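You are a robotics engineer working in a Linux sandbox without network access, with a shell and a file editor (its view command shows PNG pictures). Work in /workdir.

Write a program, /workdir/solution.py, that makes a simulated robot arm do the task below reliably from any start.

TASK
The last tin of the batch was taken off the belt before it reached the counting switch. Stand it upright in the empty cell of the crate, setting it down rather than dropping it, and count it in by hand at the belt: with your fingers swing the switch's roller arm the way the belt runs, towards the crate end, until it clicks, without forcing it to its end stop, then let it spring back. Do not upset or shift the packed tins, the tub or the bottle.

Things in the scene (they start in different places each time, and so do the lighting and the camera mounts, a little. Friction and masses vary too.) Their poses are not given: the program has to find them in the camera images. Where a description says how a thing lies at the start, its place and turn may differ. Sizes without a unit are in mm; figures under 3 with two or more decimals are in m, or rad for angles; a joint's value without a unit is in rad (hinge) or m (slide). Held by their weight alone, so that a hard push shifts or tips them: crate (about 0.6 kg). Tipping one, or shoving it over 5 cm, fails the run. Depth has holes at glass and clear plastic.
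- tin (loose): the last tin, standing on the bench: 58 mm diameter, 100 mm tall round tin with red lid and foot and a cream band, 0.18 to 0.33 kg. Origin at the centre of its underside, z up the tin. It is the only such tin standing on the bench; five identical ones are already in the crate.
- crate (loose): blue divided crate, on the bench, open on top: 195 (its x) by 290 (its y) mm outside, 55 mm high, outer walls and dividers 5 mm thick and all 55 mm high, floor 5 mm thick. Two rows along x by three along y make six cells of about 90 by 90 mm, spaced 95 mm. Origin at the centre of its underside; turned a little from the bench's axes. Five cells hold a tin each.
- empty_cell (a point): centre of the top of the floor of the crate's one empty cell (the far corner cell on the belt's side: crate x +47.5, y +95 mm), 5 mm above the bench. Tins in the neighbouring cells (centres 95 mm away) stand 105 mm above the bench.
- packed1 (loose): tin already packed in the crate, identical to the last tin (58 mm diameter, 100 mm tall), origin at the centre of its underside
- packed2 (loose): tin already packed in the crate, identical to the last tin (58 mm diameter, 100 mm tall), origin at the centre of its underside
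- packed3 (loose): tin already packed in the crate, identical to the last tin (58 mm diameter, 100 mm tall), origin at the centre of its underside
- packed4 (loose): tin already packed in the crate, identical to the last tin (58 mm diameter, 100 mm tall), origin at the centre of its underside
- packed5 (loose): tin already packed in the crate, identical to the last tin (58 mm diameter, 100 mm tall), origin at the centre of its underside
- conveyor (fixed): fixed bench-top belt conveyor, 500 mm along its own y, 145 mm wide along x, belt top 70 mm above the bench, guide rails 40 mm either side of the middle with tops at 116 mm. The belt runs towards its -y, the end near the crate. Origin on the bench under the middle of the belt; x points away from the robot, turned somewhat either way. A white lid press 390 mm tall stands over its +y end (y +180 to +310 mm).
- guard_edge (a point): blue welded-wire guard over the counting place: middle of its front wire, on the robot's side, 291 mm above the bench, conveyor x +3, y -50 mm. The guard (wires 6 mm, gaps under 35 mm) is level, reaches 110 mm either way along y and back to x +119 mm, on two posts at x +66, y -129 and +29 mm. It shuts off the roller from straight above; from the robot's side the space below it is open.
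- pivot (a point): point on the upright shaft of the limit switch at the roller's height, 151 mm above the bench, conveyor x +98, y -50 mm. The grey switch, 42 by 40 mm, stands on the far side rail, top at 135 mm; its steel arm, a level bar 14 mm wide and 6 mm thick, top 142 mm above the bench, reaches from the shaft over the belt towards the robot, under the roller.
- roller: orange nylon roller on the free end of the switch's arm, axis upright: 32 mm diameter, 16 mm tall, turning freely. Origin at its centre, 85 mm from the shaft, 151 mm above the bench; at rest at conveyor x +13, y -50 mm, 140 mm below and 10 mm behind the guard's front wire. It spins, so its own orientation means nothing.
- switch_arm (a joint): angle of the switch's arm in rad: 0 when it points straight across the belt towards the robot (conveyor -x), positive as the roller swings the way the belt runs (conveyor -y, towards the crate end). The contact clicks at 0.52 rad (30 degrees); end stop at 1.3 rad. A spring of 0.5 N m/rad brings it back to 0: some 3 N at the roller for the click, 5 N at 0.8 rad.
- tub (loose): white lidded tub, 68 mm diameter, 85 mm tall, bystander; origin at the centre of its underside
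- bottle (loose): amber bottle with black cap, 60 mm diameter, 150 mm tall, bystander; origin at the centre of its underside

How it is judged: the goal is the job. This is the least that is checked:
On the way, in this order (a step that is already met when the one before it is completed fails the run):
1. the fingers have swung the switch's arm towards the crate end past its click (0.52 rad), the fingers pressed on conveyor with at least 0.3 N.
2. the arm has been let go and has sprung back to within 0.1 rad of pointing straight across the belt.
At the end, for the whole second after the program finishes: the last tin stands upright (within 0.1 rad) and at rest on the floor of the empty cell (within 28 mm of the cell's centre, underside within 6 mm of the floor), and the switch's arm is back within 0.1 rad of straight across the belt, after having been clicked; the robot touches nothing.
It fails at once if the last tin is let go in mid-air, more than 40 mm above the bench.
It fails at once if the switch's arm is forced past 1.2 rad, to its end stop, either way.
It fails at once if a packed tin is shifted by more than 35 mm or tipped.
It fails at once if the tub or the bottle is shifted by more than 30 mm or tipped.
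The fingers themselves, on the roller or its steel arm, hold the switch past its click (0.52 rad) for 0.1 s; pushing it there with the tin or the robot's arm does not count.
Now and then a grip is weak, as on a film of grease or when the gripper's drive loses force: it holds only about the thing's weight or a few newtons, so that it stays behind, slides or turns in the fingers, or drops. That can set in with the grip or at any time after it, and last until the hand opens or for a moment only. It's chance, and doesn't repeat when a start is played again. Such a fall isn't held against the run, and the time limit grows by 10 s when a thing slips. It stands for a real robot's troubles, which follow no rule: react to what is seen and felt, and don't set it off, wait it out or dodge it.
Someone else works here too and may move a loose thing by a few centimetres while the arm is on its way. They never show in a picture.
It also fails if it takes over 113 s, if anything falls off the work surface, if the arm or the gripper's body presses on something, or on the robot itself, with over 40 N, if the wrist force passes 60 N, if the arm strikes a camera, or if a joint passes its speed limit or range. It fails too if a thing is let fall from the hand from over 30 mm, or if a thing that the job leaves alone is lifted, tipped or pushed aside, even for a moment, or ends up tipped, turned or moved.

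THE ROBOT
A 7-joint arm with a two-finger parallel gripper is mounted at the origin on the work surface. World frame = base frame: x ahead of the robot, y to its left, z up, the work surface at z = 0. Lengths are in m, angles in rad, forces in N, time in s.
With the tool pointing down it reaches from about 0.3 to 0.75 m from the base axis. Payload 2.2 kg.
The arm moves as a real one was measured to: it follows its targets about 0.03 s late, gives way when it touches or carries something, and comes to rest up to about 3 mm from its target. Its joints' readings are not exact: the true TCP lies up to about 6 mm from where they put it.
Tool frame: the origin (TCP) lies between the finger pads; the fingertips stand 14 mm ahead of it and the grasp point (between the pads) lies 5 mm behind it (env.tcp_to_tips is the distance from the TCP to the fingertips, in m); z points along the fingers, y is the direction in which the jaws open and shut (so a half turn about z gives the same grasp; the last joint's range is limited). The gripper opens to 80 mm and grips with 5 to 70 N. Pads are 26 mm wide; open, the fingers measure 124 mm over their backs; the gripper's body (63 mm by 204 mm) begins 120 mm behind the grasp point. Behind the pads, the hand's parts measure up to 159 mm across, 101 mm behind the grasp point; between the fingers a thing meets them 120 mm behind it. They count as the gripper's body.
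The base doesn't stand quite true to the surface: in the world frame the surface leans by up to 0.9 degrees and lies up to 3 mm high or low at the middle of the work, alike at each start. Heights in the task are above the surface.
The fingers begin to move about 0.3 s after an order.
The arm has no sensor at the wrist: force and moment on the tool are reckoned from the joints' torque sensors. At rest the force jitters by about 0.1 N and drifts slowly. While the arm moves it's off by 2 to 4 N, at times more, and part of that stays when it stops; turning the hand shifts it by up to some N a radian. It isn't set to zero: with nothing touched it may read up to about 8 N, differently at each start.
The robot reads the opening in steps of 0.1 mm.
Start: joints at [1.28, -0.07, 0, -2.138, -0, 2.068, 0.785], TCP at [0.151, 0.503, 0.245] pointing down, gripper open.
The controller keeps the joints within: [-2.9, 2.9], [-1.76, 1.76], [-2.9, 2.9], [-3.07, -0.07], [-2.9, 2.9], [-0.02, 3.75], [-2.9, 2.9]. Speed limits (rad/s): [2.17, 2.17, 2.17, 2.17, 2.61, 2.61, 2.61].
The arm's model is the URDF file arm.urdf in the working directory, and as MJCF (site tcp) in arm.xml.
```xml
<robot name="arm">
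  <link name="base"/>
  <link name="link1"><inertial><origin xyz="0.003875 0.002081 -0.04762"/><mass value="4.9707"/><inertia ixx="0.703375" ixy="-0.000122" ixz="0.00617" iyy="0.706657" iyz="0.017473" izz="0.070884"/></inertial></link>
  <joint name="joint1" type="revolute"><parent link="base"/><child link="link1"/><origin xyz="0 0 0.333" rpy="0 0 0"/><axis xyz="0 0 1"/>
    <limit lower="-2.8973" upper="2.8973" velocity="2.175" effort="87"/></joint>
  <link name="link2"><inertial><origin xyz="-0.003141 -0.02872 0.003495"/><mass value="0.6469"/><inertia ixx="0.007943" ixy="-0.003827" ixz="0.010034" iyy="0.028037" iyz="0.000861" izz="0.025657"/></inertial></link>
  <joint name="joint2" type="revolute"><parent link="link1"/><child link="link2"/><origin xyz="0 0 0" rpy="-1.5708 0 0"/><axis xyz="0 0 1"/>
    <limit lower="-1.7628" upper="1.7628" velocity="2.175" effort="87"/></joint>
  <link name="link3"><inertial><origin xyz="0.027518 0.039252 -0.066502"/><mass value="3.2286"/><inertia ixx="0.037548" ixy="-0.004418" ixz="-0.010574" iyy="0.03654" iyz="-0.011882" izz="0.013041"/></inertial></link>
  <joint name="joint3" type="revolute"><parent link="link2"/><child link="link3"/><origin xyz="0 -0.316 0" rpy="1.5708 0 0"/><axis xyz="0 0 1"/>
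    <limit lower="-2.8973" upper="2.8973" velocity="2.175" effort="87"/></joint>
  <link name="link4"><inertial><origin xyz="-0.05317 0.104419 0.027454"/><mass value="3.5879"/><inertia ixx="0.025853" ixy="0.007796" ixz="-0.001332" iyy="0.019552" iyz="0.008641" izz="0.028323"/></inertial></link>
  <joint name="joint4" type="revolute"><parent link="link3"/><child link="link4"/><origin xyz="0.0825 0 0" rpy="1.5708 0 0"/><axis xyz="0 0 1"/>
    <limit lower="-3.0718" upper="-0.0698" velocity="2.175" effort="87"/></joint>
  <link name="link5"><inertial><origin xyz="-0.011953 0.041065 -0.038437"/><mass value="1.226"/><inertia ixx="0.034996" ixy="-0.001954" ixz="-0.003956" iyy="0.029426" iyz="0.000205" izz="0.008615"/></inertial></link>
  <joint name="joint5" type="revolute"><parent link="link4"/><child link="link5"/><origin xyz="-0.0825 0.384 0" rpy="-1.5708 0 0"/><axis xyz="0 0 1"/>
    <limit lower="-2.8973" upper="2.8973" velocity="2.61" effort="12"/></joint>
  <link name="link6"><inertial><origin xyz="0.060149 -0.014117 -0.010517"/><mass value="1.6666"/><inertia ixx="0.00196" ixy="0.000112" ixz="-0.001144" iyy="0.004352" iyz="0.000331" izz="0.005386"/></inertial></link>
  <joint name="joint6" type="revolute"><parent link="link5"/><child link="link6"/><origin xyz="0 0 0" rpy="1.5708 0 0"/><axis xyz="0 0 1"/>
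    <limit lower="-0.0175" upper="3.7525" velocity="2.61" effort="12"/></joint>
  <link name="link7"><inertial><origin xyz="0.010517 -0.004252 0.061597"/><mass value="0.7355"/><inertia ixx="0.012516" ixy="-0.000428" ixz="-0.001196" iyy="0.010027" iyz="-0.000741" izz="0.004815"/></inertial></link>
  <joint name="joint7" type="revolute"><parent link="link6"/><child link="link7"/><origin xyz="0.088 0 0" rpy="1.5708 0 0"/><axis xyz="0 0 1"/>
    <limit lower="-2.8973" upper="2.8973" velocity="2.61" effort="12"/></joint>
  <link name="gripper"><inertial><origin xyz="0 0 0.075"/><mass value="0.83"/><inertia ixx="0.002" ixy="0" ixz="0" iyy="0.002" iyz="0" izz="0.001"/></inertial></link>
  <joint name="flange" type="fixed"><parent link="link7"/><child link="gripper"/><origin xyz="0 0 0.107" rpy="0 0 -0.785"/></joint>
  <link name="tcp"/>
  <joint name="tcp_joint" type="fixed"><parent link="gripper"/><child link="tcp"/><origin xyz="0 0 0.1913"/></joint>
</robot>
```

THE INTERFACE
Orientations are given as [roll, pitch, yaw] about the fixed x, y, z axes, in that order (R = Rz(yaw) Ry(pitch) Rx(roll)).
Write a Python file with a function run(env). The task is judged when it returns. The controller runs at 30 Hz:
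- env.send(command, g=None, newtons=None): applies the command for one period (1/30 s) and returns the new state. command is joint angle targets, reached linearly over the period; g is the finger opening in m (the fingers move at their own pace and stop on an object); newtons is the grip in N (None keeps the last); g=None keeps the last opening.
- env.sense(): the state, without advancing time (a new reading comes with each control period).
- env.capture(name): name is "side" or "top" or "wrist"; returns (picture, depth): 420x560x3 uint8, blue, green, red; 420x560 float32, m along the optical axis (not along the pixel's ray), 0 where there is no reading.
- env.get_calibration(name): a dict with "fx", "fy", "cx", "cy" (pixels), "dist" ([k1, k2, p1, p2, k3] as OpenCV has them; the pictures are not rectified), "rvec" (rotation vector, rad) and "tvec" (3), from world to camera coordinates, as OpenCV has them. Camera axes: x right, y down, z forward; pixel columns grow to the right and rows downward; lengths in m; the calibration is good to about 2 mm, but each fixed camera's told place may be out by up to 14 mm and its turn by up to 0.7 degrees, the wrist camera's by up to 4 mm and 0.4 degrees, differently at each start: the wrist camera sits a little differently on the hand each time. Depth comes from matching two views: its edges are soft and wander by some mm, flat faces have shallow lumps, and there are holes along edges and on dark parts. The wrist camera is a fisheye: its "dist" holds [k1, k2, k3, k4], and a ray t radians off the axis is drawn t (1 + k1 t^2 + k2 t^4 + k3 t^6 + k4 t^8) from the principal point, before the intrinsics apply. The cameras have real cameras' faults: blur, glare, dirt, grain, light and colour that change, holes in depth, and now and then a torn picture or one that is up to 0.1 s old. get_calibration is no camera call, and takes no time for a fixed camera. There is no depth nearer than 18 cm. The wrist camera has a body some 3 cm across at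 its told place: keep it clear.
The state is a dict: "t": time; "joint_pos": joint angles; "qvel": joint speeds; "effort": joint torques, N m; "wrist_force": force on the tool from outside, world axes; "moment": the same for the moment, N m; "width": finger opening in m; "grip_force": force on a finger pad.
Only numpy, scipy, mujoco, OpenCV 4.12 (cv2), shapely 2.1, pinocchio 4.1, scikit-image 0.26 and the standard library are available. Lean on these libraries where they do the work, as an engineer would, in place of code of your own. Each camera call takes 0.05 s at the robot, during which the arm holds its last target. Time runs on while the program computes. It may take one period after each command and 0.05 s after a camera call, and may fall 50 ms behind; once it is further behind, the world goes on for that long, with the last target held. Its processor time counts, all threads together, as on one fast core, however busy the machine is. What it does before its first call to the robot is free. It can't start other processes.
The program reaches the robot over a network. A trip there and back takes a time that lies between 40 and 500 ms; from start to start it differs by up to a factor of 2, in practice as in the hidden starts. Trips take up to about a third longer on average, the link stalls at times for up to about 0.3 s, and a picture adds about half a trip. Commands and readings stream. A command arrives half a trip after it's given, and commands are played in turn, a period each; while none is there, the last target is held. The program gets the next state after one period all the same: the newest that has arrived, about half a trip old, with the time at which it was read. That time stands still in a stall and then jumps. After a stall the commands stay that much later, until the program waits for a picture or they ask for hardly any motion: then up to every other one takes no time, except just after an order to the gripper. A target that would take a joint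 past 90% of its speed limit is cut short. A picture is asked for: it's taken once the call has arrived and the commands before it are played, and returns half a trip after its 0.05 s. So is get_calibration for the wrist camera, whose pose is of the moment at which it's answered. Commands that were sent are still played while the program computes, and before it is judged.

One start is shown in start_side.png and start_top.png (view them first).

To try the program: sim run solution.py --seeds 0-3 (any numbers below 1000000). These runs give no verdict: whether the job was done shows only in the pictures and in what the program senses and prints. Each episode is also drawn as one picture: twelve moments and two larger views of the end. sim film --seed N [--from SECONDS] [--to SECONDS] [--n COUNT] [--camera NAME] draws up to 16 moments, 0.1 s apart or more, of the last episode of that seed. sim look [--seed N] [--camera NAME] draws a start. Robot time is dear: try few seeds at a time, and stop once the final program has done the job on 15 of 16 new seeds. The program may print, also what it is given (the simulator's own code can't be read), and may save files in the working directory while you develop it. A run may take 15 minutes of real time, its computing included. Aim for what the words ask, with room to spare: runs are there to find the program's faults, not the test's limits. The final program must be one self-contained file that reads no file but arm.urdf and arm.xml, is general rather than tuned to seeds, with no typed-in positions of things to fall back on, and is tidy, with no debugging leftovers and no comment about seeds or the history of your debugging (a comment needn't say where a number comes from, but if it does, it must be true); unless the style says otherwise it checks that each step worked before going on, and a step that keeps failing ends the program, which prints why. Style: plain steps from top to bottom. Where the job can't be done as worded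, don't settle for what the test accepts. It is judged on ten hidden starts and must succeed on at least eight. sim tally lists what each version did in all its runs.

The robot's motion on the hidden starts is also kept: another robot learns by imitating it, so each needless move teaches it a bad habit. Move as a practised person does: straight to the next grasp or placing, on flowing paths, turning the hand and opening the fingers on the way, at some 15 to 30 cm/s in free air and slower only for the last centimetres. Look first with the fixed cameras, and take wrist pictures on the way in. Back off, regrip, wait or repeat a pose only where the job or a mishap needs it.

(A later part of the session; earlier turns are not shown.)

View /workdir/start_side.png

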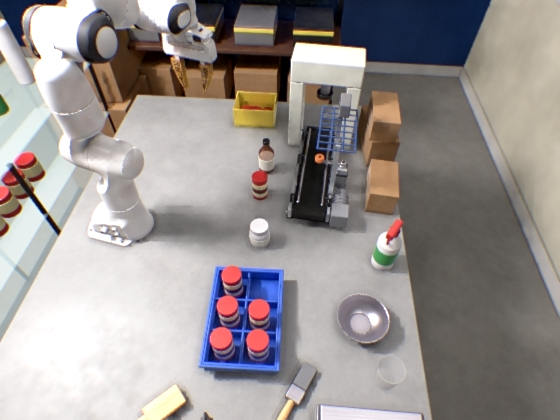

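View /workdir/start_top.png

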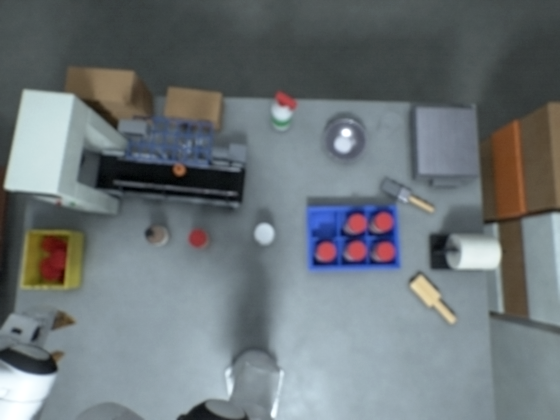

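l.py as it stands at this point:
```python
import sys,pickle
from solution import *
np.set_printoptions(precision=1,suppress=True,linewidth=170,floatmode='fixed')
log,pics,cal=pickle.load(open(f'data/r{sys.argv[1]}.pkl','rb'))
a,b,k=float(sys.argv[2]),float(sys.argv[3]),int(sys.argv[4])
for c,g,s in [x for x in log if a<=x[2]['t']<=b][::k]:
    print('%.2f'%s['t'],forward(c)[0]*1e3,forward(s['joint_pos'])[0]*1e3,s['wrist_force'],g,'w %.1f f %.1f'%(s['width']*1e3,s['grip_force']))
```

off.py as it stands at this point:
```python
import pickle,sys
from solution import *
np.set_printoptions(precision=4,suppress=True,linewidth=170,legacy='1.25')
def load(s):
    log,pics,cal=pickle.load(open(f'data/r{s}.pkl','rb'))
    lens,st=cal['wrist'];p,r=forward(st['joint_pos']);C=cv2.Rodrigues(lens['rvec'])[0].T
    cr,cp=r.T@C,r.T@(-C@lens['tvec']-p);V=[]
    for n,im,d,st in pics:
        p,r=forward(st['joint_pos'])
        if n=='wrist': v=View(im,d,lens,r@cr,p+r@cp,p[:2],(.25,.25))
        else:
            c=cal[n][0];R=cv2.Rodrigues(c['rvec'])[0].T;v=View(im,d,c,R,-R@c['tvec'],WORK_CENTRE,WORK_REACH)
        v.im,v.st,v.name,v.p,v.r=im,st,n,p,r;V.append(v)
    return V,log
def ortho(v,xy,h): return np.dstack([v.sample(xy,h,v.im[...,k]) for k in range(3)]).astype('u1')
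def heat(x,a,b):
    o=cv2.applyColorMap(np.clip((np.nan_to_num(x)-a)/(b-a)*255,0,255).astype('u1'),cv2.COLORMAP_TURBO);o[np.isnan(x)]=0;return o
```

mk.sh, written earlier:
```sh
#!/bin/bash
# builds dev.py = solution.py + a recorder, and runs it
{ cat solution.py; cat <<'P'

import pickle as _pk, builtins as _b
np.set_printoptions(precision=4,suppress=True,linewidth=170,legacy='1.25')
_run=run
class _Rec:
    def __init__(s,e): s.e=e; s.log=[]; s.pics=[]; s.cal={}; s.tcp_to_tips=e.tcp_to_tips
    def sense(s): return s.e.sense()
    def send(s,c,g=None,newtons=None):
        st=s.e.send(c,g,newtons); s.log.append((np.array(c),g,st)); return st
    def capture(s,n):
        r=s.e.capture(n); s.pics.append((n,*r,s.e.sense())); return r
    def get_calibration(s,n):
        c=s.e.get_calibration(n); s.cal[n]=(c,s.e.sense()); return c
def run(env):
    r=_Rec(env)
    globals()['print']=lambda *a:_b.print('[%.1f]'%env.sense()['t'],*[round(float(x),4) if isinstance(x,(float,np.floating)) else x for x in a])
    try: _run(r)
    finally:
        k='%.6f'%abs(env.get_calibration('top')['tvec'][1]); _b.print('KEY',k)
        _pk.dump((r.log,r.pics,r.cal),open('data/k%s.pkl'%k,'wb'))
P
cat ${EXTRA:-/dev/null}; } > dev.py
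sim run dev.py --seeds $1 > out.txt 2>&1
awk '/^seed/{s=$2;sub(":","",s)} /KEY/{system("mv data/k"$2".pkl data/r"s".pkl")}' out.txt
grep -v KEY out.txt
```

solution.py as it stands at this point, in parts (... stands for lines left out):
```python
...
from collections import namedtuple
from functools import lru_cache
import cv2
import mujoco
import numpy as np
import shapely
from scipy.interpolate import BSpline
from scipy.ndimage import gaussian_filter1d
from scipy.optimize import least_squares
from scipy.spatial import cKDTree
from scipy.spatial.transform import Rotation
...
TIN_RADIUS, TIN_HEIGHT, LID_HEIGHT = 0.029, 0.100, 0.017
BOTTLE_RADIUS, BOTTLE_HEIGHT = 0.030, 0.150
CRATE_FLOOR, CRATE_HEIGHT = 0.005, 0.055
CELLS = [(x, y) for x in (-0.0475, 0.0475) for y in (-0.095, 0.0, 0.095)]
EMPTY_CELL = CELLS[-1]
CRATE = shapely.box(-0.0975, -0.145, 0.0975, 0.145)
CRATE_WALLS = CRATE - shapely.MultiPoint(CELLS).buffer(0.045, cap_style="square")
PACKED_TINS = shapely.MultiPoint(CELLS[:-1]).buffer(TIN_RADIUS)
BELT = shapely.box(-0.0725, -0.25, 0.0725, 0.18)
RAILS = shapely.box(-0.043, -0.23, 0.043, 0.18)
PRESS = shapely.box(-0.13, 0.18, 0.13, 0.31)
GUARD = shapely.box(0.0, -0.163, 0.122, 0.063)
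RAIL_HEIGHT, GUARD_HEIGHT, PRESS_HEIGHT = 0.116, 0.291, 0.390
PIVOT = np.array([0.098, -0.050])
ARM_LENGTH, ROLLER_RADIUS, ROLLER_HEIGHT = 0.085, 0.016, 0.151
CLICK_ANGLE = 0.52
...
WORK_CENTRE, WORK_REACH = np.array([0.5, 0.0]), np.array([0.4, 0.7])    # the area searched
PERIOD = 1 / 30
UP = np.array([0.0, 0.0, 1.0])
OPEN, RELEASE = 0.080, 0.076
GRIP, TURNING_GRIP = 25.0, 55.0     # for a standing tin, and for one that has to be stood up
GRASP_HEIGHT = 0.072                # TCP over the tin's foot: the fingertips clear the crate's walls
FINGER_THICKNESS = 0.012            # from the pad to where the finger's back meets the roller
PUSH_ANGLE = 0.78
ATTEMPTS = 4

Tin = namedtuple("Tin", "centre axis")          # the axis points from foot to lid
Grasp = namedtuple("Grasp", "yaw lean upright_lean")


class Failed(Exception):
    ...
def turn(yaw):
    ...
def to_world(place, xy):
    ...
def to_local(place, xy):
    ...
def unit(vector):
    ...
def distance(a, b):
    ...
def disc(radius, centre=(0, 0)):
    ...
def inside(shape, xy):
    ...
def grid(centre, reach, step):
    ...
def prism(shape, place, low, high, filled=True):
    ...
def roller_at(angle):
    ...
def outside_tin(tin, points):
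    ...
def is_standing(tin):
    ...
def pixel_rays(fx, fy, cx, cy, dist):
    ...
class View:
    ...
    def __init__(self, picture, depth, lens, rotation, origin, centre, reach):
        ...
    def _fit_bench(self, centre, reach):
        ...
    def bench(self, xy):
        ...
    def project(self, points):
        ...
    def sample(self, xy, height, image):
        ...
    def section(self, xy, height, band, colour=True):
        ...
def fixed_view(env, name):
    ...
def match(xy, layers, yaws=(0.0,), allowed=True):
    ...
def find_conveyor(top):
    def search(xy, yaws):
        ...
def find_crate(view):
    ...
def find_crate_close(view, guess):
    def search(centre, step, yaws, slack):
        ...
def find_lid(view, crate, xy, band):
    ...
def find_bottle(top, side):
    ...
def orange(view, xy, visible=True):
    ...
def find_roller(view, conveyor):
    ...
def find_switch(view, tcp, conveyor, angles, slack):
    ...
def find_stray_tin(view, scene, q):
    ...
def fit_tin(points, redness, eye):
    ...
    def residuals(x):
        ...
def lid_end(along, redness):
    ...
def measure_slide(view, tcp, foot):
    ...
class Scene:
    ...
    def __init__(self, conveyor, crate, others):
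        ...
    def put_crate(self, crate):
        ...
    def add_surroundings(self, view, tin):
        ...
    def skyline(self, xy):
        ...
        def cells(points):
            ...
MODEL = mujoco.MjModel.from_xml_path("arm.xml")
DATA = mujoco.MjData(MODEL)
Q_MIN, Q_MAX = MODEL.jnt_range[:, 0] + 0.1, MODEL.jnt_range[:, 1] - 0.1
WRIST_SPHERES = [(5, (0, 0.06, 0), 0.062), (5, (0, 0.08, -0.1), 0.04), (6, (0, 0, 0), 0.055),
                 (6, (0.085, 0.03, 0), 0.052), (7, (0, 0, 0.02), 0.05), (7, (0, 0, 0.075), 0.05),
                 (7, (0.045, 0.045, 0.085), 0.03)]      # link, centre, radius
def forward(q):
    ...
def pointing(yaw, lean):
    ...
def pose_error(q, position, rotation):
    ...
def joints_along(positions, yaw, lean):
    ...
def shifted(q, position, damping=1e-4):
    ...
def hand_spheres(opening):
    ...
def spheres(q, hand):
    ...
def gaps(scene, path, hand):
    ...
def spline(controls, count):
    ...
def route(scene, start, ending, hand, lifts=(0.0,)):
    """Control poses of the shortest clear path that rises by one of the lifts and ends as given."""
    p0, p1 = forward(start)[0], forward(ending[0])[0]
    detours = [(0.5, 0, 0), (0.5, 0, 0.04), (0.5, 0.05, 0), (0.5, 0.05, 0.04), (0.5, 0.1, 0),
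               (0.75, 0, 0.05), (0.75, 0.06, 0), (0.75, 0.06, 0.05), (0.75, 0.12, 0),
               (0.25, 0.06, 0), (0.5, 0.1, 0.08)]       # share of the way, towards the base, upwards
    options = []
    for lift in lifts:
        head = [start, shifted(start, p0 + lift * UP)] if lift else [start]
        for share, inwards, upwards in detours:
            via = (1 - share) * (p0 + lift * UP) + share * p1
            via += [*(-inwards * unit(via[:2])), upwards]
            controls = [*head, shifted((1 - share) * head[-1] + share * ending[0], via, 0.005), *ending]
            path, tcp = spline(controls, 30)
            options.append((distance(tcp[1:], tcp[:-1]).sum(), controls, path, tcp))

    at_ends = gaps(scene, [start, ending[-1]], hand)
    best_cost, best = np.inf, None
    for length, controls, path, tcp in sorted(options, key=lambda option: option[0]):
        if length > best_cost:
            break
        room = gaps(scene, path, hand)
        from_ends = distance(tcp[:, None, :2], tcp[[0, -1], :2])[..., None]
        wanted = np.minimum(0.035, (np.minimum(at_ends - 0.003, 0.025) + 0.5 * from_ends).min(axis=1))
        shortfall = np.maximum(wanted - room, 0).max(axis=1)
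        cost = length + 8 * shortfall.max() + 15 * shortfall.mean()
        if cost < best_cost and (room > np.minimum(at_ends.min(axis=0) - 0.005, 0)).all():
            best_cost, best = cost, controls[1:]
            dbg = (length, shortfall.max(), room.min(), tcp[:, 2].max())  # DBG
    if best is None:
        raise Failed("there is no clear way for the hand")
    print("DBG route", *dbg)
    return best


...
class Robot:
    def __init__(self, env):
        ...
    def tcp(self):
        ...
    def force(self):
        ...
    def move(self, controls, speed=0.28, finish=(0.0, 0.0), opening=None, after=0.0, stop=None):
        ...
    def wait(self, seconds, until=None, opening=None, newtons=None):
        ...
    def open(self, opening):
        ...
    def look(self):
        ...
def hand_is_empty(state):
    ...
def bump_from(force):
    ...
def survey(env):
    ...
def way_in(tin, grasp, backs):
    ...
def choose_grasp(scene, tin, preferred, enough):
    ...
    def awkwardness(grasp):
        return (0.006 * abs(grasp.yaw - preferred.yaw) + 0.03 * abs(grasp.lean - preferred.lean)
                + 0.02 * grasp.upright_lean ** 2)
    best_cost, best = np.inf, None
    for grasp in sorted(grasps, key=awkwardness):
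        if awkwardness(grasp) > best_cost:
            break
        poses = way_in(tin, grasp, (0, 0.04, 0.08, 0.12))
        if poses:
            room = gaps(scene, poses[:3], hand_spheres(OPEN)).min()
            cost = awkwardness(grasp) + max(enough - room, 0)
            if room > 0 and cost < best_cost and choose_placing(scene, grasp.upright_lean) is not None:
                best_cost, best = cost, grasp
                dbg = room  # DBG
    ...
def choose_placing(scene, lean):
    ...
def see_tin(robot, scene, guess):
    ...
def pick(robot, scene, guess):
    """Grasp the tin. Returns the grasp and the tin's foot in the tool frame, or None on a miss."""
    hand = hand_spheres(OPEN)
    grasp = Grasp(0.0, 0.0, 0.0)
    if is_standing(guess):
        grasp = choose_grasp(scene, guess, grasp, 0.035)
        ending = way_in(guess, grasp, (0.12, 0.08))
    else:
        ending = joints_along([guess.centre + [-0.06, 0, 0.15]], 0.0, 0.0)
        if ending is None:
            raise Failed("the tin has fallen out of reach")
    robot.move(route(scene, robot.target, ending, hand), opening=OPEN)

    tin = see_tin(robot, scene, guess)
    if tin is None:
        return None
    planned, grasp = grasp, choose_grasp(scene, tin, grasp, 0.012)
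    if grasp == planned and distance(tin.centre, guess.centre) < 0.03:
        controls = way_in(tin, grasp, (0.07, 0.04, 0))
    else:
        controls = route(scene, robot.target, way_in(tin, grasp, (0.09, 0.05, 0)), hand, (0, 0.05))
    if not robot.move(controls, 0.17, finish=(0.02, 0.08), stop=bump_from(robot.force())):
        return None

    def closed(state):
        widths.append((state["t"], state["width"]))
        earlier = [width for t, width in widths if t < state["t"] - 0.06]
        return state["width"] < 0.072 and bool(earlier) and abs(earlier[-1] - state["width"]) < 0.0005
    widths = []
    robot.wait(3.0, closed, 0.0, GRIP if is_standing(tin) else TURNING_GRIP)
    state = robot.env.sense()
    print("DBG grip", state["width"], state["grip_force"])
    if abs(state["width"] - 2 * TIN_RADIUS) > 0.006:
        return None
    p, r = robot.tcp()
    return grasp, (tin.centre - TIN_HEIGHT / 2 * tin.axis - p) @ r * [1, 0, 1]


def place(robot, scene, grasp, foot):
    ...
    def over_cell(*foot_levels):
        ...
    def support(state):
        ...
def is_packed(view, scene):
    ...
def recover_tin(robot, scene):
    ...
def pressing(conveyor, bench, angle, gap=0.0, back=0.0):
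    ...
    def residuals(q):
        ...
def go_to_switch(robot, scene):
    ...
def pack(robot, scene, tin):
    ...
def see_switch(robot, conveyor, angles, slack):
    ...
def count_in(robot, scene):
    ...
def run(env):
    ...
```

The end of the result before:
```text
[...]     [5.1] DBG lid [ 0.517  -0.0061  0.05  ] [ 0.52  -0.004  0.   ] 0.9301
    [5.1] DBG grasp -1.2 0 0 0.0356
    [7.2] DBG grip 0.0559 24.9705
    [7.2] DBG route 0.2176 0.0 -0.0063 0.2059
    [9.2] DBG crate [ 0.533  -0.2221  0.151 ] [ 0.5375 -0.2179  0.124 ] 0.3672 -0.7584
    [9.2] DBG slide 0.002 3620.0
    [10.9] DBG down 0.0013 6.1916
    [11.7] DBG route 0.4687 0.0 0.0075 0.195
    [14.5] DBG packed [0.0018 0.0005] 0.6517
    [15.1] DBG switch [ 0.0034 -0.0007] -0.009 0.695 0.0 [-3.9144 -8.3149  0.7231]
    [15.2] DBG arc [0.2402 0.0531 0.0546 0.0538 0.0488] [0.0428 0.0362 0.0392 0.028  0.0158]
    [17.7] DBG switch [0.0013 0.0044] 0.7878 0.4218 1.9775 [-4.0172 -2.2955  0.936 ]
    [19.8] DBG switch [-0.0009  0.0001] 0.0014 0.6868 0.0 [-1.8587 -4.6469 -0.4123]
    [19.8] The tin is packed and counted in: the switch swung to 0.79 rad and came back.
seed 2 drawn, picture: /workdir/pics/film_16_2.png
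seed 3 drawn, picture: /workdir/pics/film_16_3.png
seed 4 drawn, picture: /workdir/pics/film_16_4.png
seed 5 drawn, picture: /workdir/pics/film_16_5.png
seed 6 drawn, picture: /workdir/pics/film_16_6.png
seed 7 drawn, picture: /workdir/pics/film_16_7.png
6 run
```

```bash
cd /workdir; python3 l.py 5 8.5 16.8 4; python3 l.py 2 4.3 5.5 3;python3 l.py 3 3.5 3.7 2; sim film --seed 5 --from 8.5 --to 16.5 --n 12 --camera wrist
```

```text
8.53 [384.8 333.7  62.5] [385.4 333.8  61.7] [ 1.7 -8.1  0.2] 0.0 w 73.0 f 0.0
8.68 [384.8 333.7  62.5] [385.4 333.8  61.7] [ 2.6 -8.6 -0.1] 0.0 w 58.5 f 0.8
8.94 [384.8 333.7  62.5] [385.5 333.8  61.7] [ 1.5 -8.5  0.3] None w 56.2 f 15.2
9.07 [385.4 334.1  65.6] [385.4 333.8  61.7] [ 1.7 -8.5  0.3] None w 56.2 f 14.5
9.22 [387.7 335.4  79.1] [385.5 333.8  61.7] [ 1.7 -8.5  0.3] None w 56.2 f 14.5
9.28 [392.9 335.4 106.7] [385.5 333.8  61.7] [ 1.7 -8.4  0.4] None w 56.2 f 14.5
9.46 [400.7 329.5 141.7] [385.5 333.8  61.7] [ 1.7 -8.3  0.6] None w 56.2 f 14.5
9.57 [410.6 315.9 174.8] [385.5 333.9  61.9] [ 1.4 -8.5 -0.8] None w 56.2 f 14.5
9.69 [421.6 296.5 201.5] [385.6 333.9  62.5] [ 1.9 -8.1 -0.9] None w 56.2 f 14.5
9.78 [432.0 275.9 219.6] [386.1 334.4  64.8] [ 1.6 -8.5 -2.5] None w 56.2 f 14.5
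10.02 [441.7 255.1 232.0] [395.2 336.3 108.2] [ 3.0 -9.8 -4.8] None w 55.3 f 25.0
10.14 [450.8 234.2 240.8] [403.2 329.7 144.5] [ 2.5 -7.4 -4.6] None w 55.3 f 25.0
10.22 [459.3 213.2 246.9] [409.1 320.8 166.3] [ 1.5 -7.2 -4.1] None w 55.3 f 25.0
10.39 [467.2 192.0 251.0] [423.3 296.1 200.1] [ 0.5 -8.8 -2.1] None w 55.3 f 25.0
10.56 [474.4 170.7 253.4] [436.0 269.7 221.5] [-1.3 -8.8 -2.5] None w 55.3 f 25.0
10.64 [481.0 149.2 254.7] [441.8 257.0 228.3] [-2.1 -7.5 -3.2] None w 55.3 f 25.0
10.82 [487.0 127.8 255.6] [454.3 228.1 239.9] [-1.9 -4.5 -1.9] None w 55.3 f 25.0
10.94 [492.5 106.4 255.9] [461.5 209.6 244.8] [-0.6 -6.0 -3.2] None w 55.3 f 25.0
11.07 [497.5  85.1 255.8] [469.1 188.5 248.4] [-1.1 -4.5 -4.2] None w 55.3 f 25.0
11.23 [502.0  63.8 255.1] [477.5 163.1 250.8] [-1.2 -4.1 -3.3] None w 55.3 f 25.0
11.36 [506.2  42.6 253.9] [483.3 142.9 251.7] [-0.3 -3.2 -4.9] None w 55.3 f 25.0
11.45 [510.1  21.4 252.0] [487.3 128.2 252.2] [-1.3 -3.7 -2.8] None w 55.3 f 25.0
11.61 [513.7   0.2 249.5] [493.5 102.7 252.8] [ 0.3 -1.5 -2.2] None w 55.3 f 25.0
11.74 [517.1 -21.0 246.2] [497.7  81.3 253.1] [-1.3 -3.2 -4.4] None w 55.3 f 25.0
11.89 [520.3 -42.2 242.1] [501.9  57.3 252.6] [ 0.5 -1.1 -3.1] None w 55.3 f 25.0
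12.03 [523.5 -63.5 237.0] [505.6  36.1 250.9] [ 1.8 -1.8 -3.6] None w 55.3 f 25.0
12.12 [526.5 -84.8 230.8] [508.1  21.5 249.8] [ 4.3 -3.7 -4.2] None w 55.3 f 25.0
12.25 [ 529.6 -106.2  223.4] [511.5   0.3 247.4] [ 2.3 -3.3 -2.3] None w 55.3 f 25.0
12.43 [ 532.5 -126.0  215.2] [515.8 -27.4 242.8] [ 4.6 -2.9 -3.8] None w 55.3 f 25.0
12.56 [ 534.3 -139.1  209.1] [518.9 -48.6 238.5] [ 2.8 -3.4 -3.1] None w 55.3 f 25.0
12.68 [ 535.1 -144.1  206.6] [521.7 -68.5 233.5] [ 4.3 -4.5 -3.7] None w 55.3 f 25.0
12.82 [ 535.2 -144.9  206.2] [524.8 -91.2 226.6] [ 4.3 -4.4 -3.6] None w 55.3 f 25.0
13.90 [ 535.2 -144.9  206.1] [ 534.0 -144.5  203.7] [ 5.3 -7.7 -4.8] None w 55.3 f 25.0
14.03 [ 536.6 -143.9  201.7] [ 534.0 -144.5  203.7] [ 5.1 -7.9 -4.6] None w 55.3 f 25.0
14.16 [ 539.3 -142.1  184.9] [ 534.0 -144.5  203.7] [ 5.2 -7.9 -4.6] None w 55.3 f 25.0
14.28 [ 539.8 -141.8  161.2] [ 534.0 -144.5  203.7] [ 5.3 -7.9 -4.9] None w 55.3 f 25.0
14.38 [ 539.8 -141.8  137.2] [ 534.0 -144.5  203.7] [ 5.3 -7.7 -4.7] None w 55.3 f 25.0
14.51 [ 539.9 -141.9  113.9] [ 534.0 -144.5  203.7] [ 5.2 -7.8 -4.8] None w 55.3 f 25.0
14.69 [ 539.8 -141.8   98.3] [ 535.4 -143.3  198.2] [ 3.9 -8.8 -1.3] None w 55.3 f 25.0
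14.76 [ 539.7 -141.8   92.3] [ 536.9 -142.2  189.3] [ 4.6 -8.1  0.9] None w 55.3 f 25.0
14.97 [ 539.6 -141.8   87.6] [ 538.2 -141.1  146.8] [ 3.8 -6.0 -2.7] None w 55.3 f 25.0
15.08 [ 539.4 -141.7   83.5] [ 538.0 -141.1  127.7] [ 4.8 -5.9 -3.3] None w 55.3 f 25.0
15.23 [ 539.4 -141.7   82.0] [ 537.9 -141.1  102.7] [ 2.9 -6.7 -3.0] None w 55.3 f 25.0
15.26 [ 539.4 -141.7   81.9] [ 538.0 -141.1   99.0] [ 4.7 -5.0 -4.6] None w 55.3 f 25.0
15.48 [ 539.4 -141.7   81.9] [ 538.9 -141.4   88.8] [ 5.4 -6.5 -4.2] None w 55.3 f 25.0
15.62 [ 539.4 -141.7   81.9] [ 538.0 -141.1   85.7] [ 4.5 -5.7 -3.9] None w 55.3 f 25.0
15.75 [ 539.4 -141.7   81.9] [ 538.9 -141.8   81.8] [ 3.5 -7.2  0.8] None w 55.3 f 25.0
15.88 [ 539.4 -141.7   81.9] [ 538.9 -141.8   81.8] [ 3.6 -6.5  1.2] 0.076 w 55.3 f 25.0
16.03 [ 539.4 -141.7   81.9] [ 538.9 -141.8   81.8] [ 3.3 -6.5  1.2] 0.076 w 55.3 f 25.0
16.17 [ 539.4 -141.7   81.9] [ 538.9 -141.8   81.8] [ 3.3 -6.8  1.3] 0.076 w 55.3 f 25.0
16.30 [ 539.4 -141.7   81.9] [ 538.9 -141.8   81.8] [ 3.4 -6.7  1.3] 0.076 w 55.3 f 25.0
16.43 [ 539.4 -141.7   81.9] [ 538.9 -141.8   81.8] [ 3.6 -6.8  1.0] 0.076 w 55.3 f 25.0
16.56 [ 539.4 -141.7   81.9] [ 539.0 -141.8   81.8] [ 3.7 -6.8  1.1] 0.076 w 55.6 f 20.4
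16.66 [ 539.4 -141.7   81.9] [ 538.9 -141.8   81.8] [ 3.6 -6.3  0.0] 0.076 w 62.4 f 0.0
16.78 [ 539.4 -141.7   82.6] [ 538.9 -141.8   81.8] [ 4.0 -6.5  0.1] None w 73.6 f 0.0
4.31 [462.4 136.1 158.9] [398.7 227.3 204.3] [-0.3 -0.9 -2.2] 0.08 w 80.1 f 0.0
4.41 [463.1 134.2 153.1] [417.0 204.8 198.4] [ 0.9 -0.2 -1.7] 0.08 w 80.1 f 0.0
4.52 [463.0 134.1 152.0] [433.8 181.8 190.7] [-2.1 -0.6  0.3] 0.08 w 80.1 f 0.0
4.61 [463.0 134.1 152.0] [446.2 162.2 182.6] [-0.6 -2.4 -2.8] None w 80.1 f 0.0
3.50 [379.5 267.9 205.4] [273.5 349.9 223.9] [ 1.9 -2.0 -0.9] 0.08 w 80.1 f 0.0
3.57 [392.6 255.2 201.7] [287.0 338.6 221.7] [-0.0  0.6  0.1] 0.08 w 80.1 f 0.0
3.62 [405.2 242.1 197.4] [299.0 328.8 219.9] [ 2.4 -5.0 -2.0] 0.08 w 80.1 f 0.0
3.69 [417.1 228.7 192.2] [306.9 322.5 218.3] [ 0.1 -2.2 -0.9] 0.08 w 80.1 f 0.0
picture: /workdir/pics/part_0_5.png
```

```bash
cd /workdir; cat > t5.py <<'E'
from off import *
import solution; solution.print=lambda *a:None
class E:
    def __init__(s,k): s.l,s.p,s.c=pickle.load(open(f'data/r{k}.pkl','rb'))
    def get_calibration(s,n): return s.c[n][0]
    def capture(s,n): return [p for p in s.p if p[0]==n][0][1:3]
for s in sys.argv[1:]:
    V,log=load(s);sc,tin=survey(E(s))
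    v=V[-3];pv,_=find_switch(v,(v.p,v.r),sc.conveyor,np.linspace(-.04,.04,3),.04)
    true=to_world(pv,[-.085,0]);v=V[2]
    xy=grid(to_world(sc.conveyor,roller_at(0)),.06,.001)
    r,score=match(xy,[(v.section(xy,ROLLER_HEIGHT,.011),disc(ROLLER_RADIUS),.01),(orange(v,xy,abs(v.height-ROLLER_HEIGHT)<.02),disc(ROLLER_RADIUS),.01)])
    print(s,'fixed err',to_world(sc.conveyor,roller_at(0))-true,'first wrist err',r[:2]-true,score)
    sh=np.r_[true-to_world(sc.conveyor,roller_at(0)),0];sc=Scene(sc.conveyor+sh,find_crate_close(V[3],sc.crate)[0],sc.others+sh)
    for nm,a,b,w in (('in',0,V[2].st['t'],.08),('carry',V[2].st['t'],V[3].st['t'],.058),('toswitch',V[3].st['t']+4,V[-3].st['t'],.03),('push',V[-3].st['t'],999,0.)):
        L=[l[2] for l in log if a<l[2]['t']<b];g=gaps(sc,[l['joint_pos'] for l in L],hand_spheres(w))
        if nm=='push': g[:,:6]=1
        i,j=np.unravel_index(g.argmin(),g.shape);c=spheres(L[i]['joint_pos'],hand_spheres(w))[0][j];o=sc.obstacles.data[sc.obstacles.query(c)[1]]
        print('    ',nm,L[i]['t'],'sphere',j,round(g.min(),3),to_local(sc.conveyor,o[:2]),round(o[2],3))
E
python3 t5.py 2 3 4 5 6 7
```

```text
2 fixed err [0.0139 0.0089] first wrist err [-0.0029 -0.0026] 0.19286457
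     in 2.2 sphere 0 0.045 [-0.3421  0.344 ] 0.087
     carry 9.0917 sphere 20 0.014 [-0.     -0.0647] 0.291
     toswitch 16.9583 sphere 1 0.04 [ 0.0075 -0.0525] 0.16
     push 21.2417 sphere 7 0.022 [ 0.0155 -0.0941] 0.205
3 fixed err [ 0.0056 -0.0069] first wrist err [-0.0017  0.    ] 0.16542774
     in 3.8333 sphere 20 0.044 [-0.13  0.18] 0.39
     carry 7.1917 sphere 4 0.027 [-0.1359  0.0683] 0.093
     toswitch 15.3833 sphere 0 0.026 [ 0.0534 -0.3499] 0.055
     push 21.25 sphere 20 0.025 [ 0.     -0.0746] 0.291
4 fixed err [-0.0076 -0.003 ] first wrist err [-0.001   0.0142] 0.57090765
     in 1.6583 sphere 0 0.045 [-0.2952  0.3069] 0.078
     carry 7.0917 sphere 1 0.038 [-0.1221 -0.4389] 0.055
     toswitch 14.0167 sphere 0 0.035 [-0.1027 -0.168 ] 0.15
     push 18.9083 sphere 6 0.023 [ 0.0007 -0.0597] 0.162
5 fixed err [-0.0053 -0.0048] first wrist err [-0.012 -0.002] 0.5686171
     in 2.4667 sphere 0 0.045 [-0.2236  0.3677] 0.079
     carry 8.15 sphere 1 0.033 [-0.1773  0.1461] 0.03
     toswitch 18.475 sphere 1 0.044 [-0.1318 -0.2222] 0.15
     push 23.7917 sphere 20 0.023 [-0.     -0.0746] 0.291
6 fixed err [0.0016 0.0033] first wrist err [-0.0018 -0.0001] 0.16185945
     in 3.4667 sphere 20 0.042 [-0.13  0.18] 0.39
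     carry 8.6583 sphere 6 0.032 [-0.    -0.163] 0.291
     toswitch 14.3833 sphere 6 0.028 [-0.    -0.163] 0.291
     push 19.2667 sphere 6 0.019 [ 0.0059 -0.059 ] 0.16
7 fixed err [-0.0034  0.0002] first wrist err [ 0.0554 -0.0166] 0.07142697
     in 3.8833 sphere 0 0.044 [-0.1702 -0.1386] 0.156
     carry 6.5083 sphere 0 0.042 [-0.0483 -0.2444] 0.051
     toswitch 13.2 sphere 10 0.044 [ 0.    -0.163] 0.291
     push 18.0833 sphere 7 0.021 [ 0.0203 -0.1084] 0.194
```

```bash
cd /workdir; python3 - <<'E'
s=open('solution.py').read()
def rep(a,b):
    global s
    assert a in s,a
    s=s.replace(a,b)
rep('''        return (0.006 * abs(grasp.yaw - preferred.yaw) + 0.03 * abs(grasp.lean - preferred.lean)
                + 0.02 * grasp.upright_lean ** 2)''','''        twist = abs(grasp.yaw - preferred.yaw)
        return (0.004 * (twist + twist ** 2) + 0.04 * abs(grasp.lean - preferred.lean)
                + 0.025 * grasp.upright_lean ** 2)''')
rep('''            room = gaps(scene, poses[:3], hand_spheres(OPEN)).min()
            cost = awkwardness(grasp) + max(enough - room, 0)
            if room > 0 and cost < best_cost and choose_placing(scene, grasp.upright_lean) is not None:
                best_cost, best = cost, grasp
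                dbg = room  # DBG''','''            room = gaps(scene, poses[:3], hand)
            cost = awkwardness(grasp) + 1.5 * max((wanted - room).max(), 0)
            if (room.min() > 0 and cost < best_cost
                    and choose_placing(scene, grasp.upright_lean) is not None):
                best_cost, best = cost, grasp
                dbg = room[:, :10].min().round(3), room[:, 10:].min().round(3)  # DBG''')
rep('''    best_cost, best = np.inf, None
    for grasp in sorted''','''    hand = hand_spheres(OPEN)
    wanted = np.full(len(hand) + len(WRIST_SPHERES), enough + 0.02)
    wanted[np.flatnonzero(hand[:, 2] > -0.12)] = enough     # the fingers may pass closer than the rest
    best_cost, best = np.inf, None
    for grasp in sorted''')
rep('grasp, 0.035)','grasp, 0.022)');rep('grasp, 0.012)','grasp, 0.008)');rep('PUSH_ANGLE = 0.78','PUSH_ANGLE = 0.76')
open('solution.py','w').write(s)
E
cat > drop.py <<'E'

_send=_Rec.send
def _dropping(s,c,g=None,newtons=None):
    if not hasattr(s,'n'):
        s.n=0; s.at=int(abs(s.e.get_calibration('top')['tvec'][1])*1e6)%22+12
    st=s.e.sense()
    if s.n or (st['grip_force']>15): s.n+=1
    if s.n==s.at: g=0.07
    if s.n==s.at+9: g=0.0
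    return _send(s,c,g,newtons)
_Rec.send=_dropping
E
EXTRA=drop.py ./mk.sh 1-3
```

```text
seed 1: ran (28.97 s, 1.3 s of it while the program computed)
  peaks (forces smoothed over 0.04 s; joint_speed as a share of its limit): {'wrist_N': 5.98, 'joint_speed': 0.55}
  printed:
    [2.0] DBG survey [ 0.5775  0.3591 -0.1099] 0.549 [0.5073 0.7705 0.5072 0.6024 0.6186 0.3646] [ 0.0099 -0.03    0.0116 -0.0367  0.0113 -0.0377]
    [2.0] DBG bottle [0.3786 0.1287 0.    ] 0.568
    [2.0] DBG grasp 0.2 0 0 (0.025, 0.042)
    [2.0] DBG route 0.4411 0.0 0.0385 0.2443
    [5.0] DBG lid [0.4392 0.2038 0.05  ] [0.4409 0.2058 0.    ] 0.9397
    [5.0] DBG grasp 0.2 0 0 (0.028, 0.041)
    [7.3] DBG grip 0.0557 24.9943
    [7.4] DBG route 0.6114 0.0 -0.0073 0.2379
    [9.3] The tin is not in the hand; looking for it.
    [11.6] DBG recover wrist None
    [12.3] DBG recover side None
    [13.1] DBG recover top Tin(centre=array([0.441 , 0.296 , 0.0148]), axis=array([-0.1637,  0.9842,  0.068 ]))
    [13.1] DBG route 0.4391 0.0 0.036 0.2294
    [16.0] DBG lid [0.441  0.296  0.0148] [0.349  0.2211 0.    ] 0.1041
    [16.1] DBG stray Tin(centre=array([0.4447, 0.2713, 0.0228]), axis=array([-0.1293,  0.9916, -0.0027]))
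    [16.2] DBG grasp 1.7005 -0.6735 0.9 (0.005, 0.019)
    [16.3] DBG route 0.2001 0.0164 0.0049 0.1649
    [20.1] DBG grip 0.0552 54.9338
    [20.2] DBG route 0.8299 0.0114 -0.0115 0.2955
    [24.8] DBG crate [ 0.4621 -0.3683 -0.0329] [ 0.4637 -0.3644 -0.0175] 0.118 -0.0154
    [25.6] DBG crate [ 0.4621 -0.3683 -0.0329] [ 0.4629 -0.3651 -0.0207] 0.1206 -0.0122
    [26.5] DBG crate [ 0.4621 -0.3683 -0.0329] [ 0.4632 -0.365  -0.0213] 0.1177 -0.0116
    [27.5] DBG crate [ 0.4621 -0.3683 -0.0329] [ 0.463  -0.3651 -0.0234] 0.121 -0.0095
    [27.5] Stopped: the tin could not be set down in the cell.
seed 2: ran (16.7 s, 0.82 s of it while the program computed)
  peaks (forces smoothed over 0.04 s; joint_speed as a share of its limit): {'wrist_N': 4.02, 'joint_speed': 0.33}; upsets: ['tin was moved 19 mm at 4.5 s']
  printed:
    [2.1] DBG survey [ 0.5968  0.199  -0.1146] 0.5316 [0.5456 0.7772 0.5007 0.5549 0.5889 0.4449] [ 0.0023  0.0025  0.0022  0.0085 -0.0026 -0.0019]
    [2.1] DBG bottle [0.405 0.05  0.   ] 0.6613
    [2.1] DBG grasp 0.2 0 0 (0.023, 0.041)
    [2.1] DBG route 0.5067 0.0 0.0346 0.2446
    [5.4] DBG lid [0.4632 0.1344 0.05  ] [0.4642 0.1224 0.    ] 0.938
    [5.5] DBG grasp 0.2 0 0 (0.018, 0.04)
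    [7.7] DBG grip 0.0557 24.9939
    [7.7] DBG route 0.453 0.0024 -0.0092 0.232
    [9.6] The tin is not in the hand; looking for it.
    [12.2] DBG recover wrist Tin(centre=array([0.4181, 0.1331, 0.0233]), axis=array([-0.9936,  0.1111,  0.0227]))
    [12.2] DBG route 0.393 0.0062 0.0249 0.2377
    [15.0] DBG lid [0.4181 0.1331 0.0233] [0.389  0.0491 0.    ] 0.1874
    [15.1] DBG stray Tin(centre=array([0.4148, 0.1274, 0.0227]), axis=array([-0.9946,  0.1027,  0.0139]))
    [15.2] Stopped: the hand cannot get at the tin where it is.
seed 3: ran (16.77 s, 0.81 s of it while the program computed)
  peaks (forces smoothed over 0.04 s; joint_speed as a share of its limit): {'wrist_N': 4.47, 'joint_speed': 0.41}; upsets: ['tin was moved 25 mm at 3.6 s']
  printed:
    [2.0] DBG survey [0.5754 0.2297 0.1306] 0.5793 [0.5481 0.7891 0.4987 0.5491 0.6187 0.427 ] [ 0.0076 -0.0009  0.0099 -0.0006  0.0073  0.0108]
    [2.0] DBG bottle [0.395  0.0357 0.    ] 0.6572
    [2.0] DBG grasp 0.0 0 0 (0.035, 0.045)
    [2.0] DBG route 0.4622 0.0 0.0404 0.2443
    [5.1] DBG lid [0.4498 0.1837 0.05  ] [0.4312 0.2128 0.    ] 0.7804
    [5.2] DBG grasp -0.2 0 0 (0.007, 0.045)
    [5.2] DBG route 0.1195 0.0 0.0072 0.1571
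    [7.6] DBG grip 0.0559 24.9765
    [7.7] DBG route 0.5546 0.0004 -0.0064 0.2337
    [9.9] The tin is not in the hand; looking for it.
    [12.2] DBG recover wrist Tin(centre=array([0.4543, 0.1837, 0.0261]), axis=array([-0.0444,  0.999 , -0.0085]))
    [12.2] DBG route 0.3961 0.0 0.045 0.2582
    [14.9] DBG lid [0.4543 0.1837 0.0261] [0.3946 0.0555 0.    ] 0.0971
    [15.2] DBG stray Tin(centre=array([0.4522, 0.181 , 0.0244]), axis=array([-0.0369,  0.9993, -0.0017]))
    [15.2] Stopped: the hand cannot get at the tin where it is.
seed 1 drawn, picture: /workdir/pics/film_19_1.png
seed 2 drawn, picture: /workdir/pics/film_19_2.png
seed 3 drawn, picture: /workdir/pics/film_19_3.png
3 run
```

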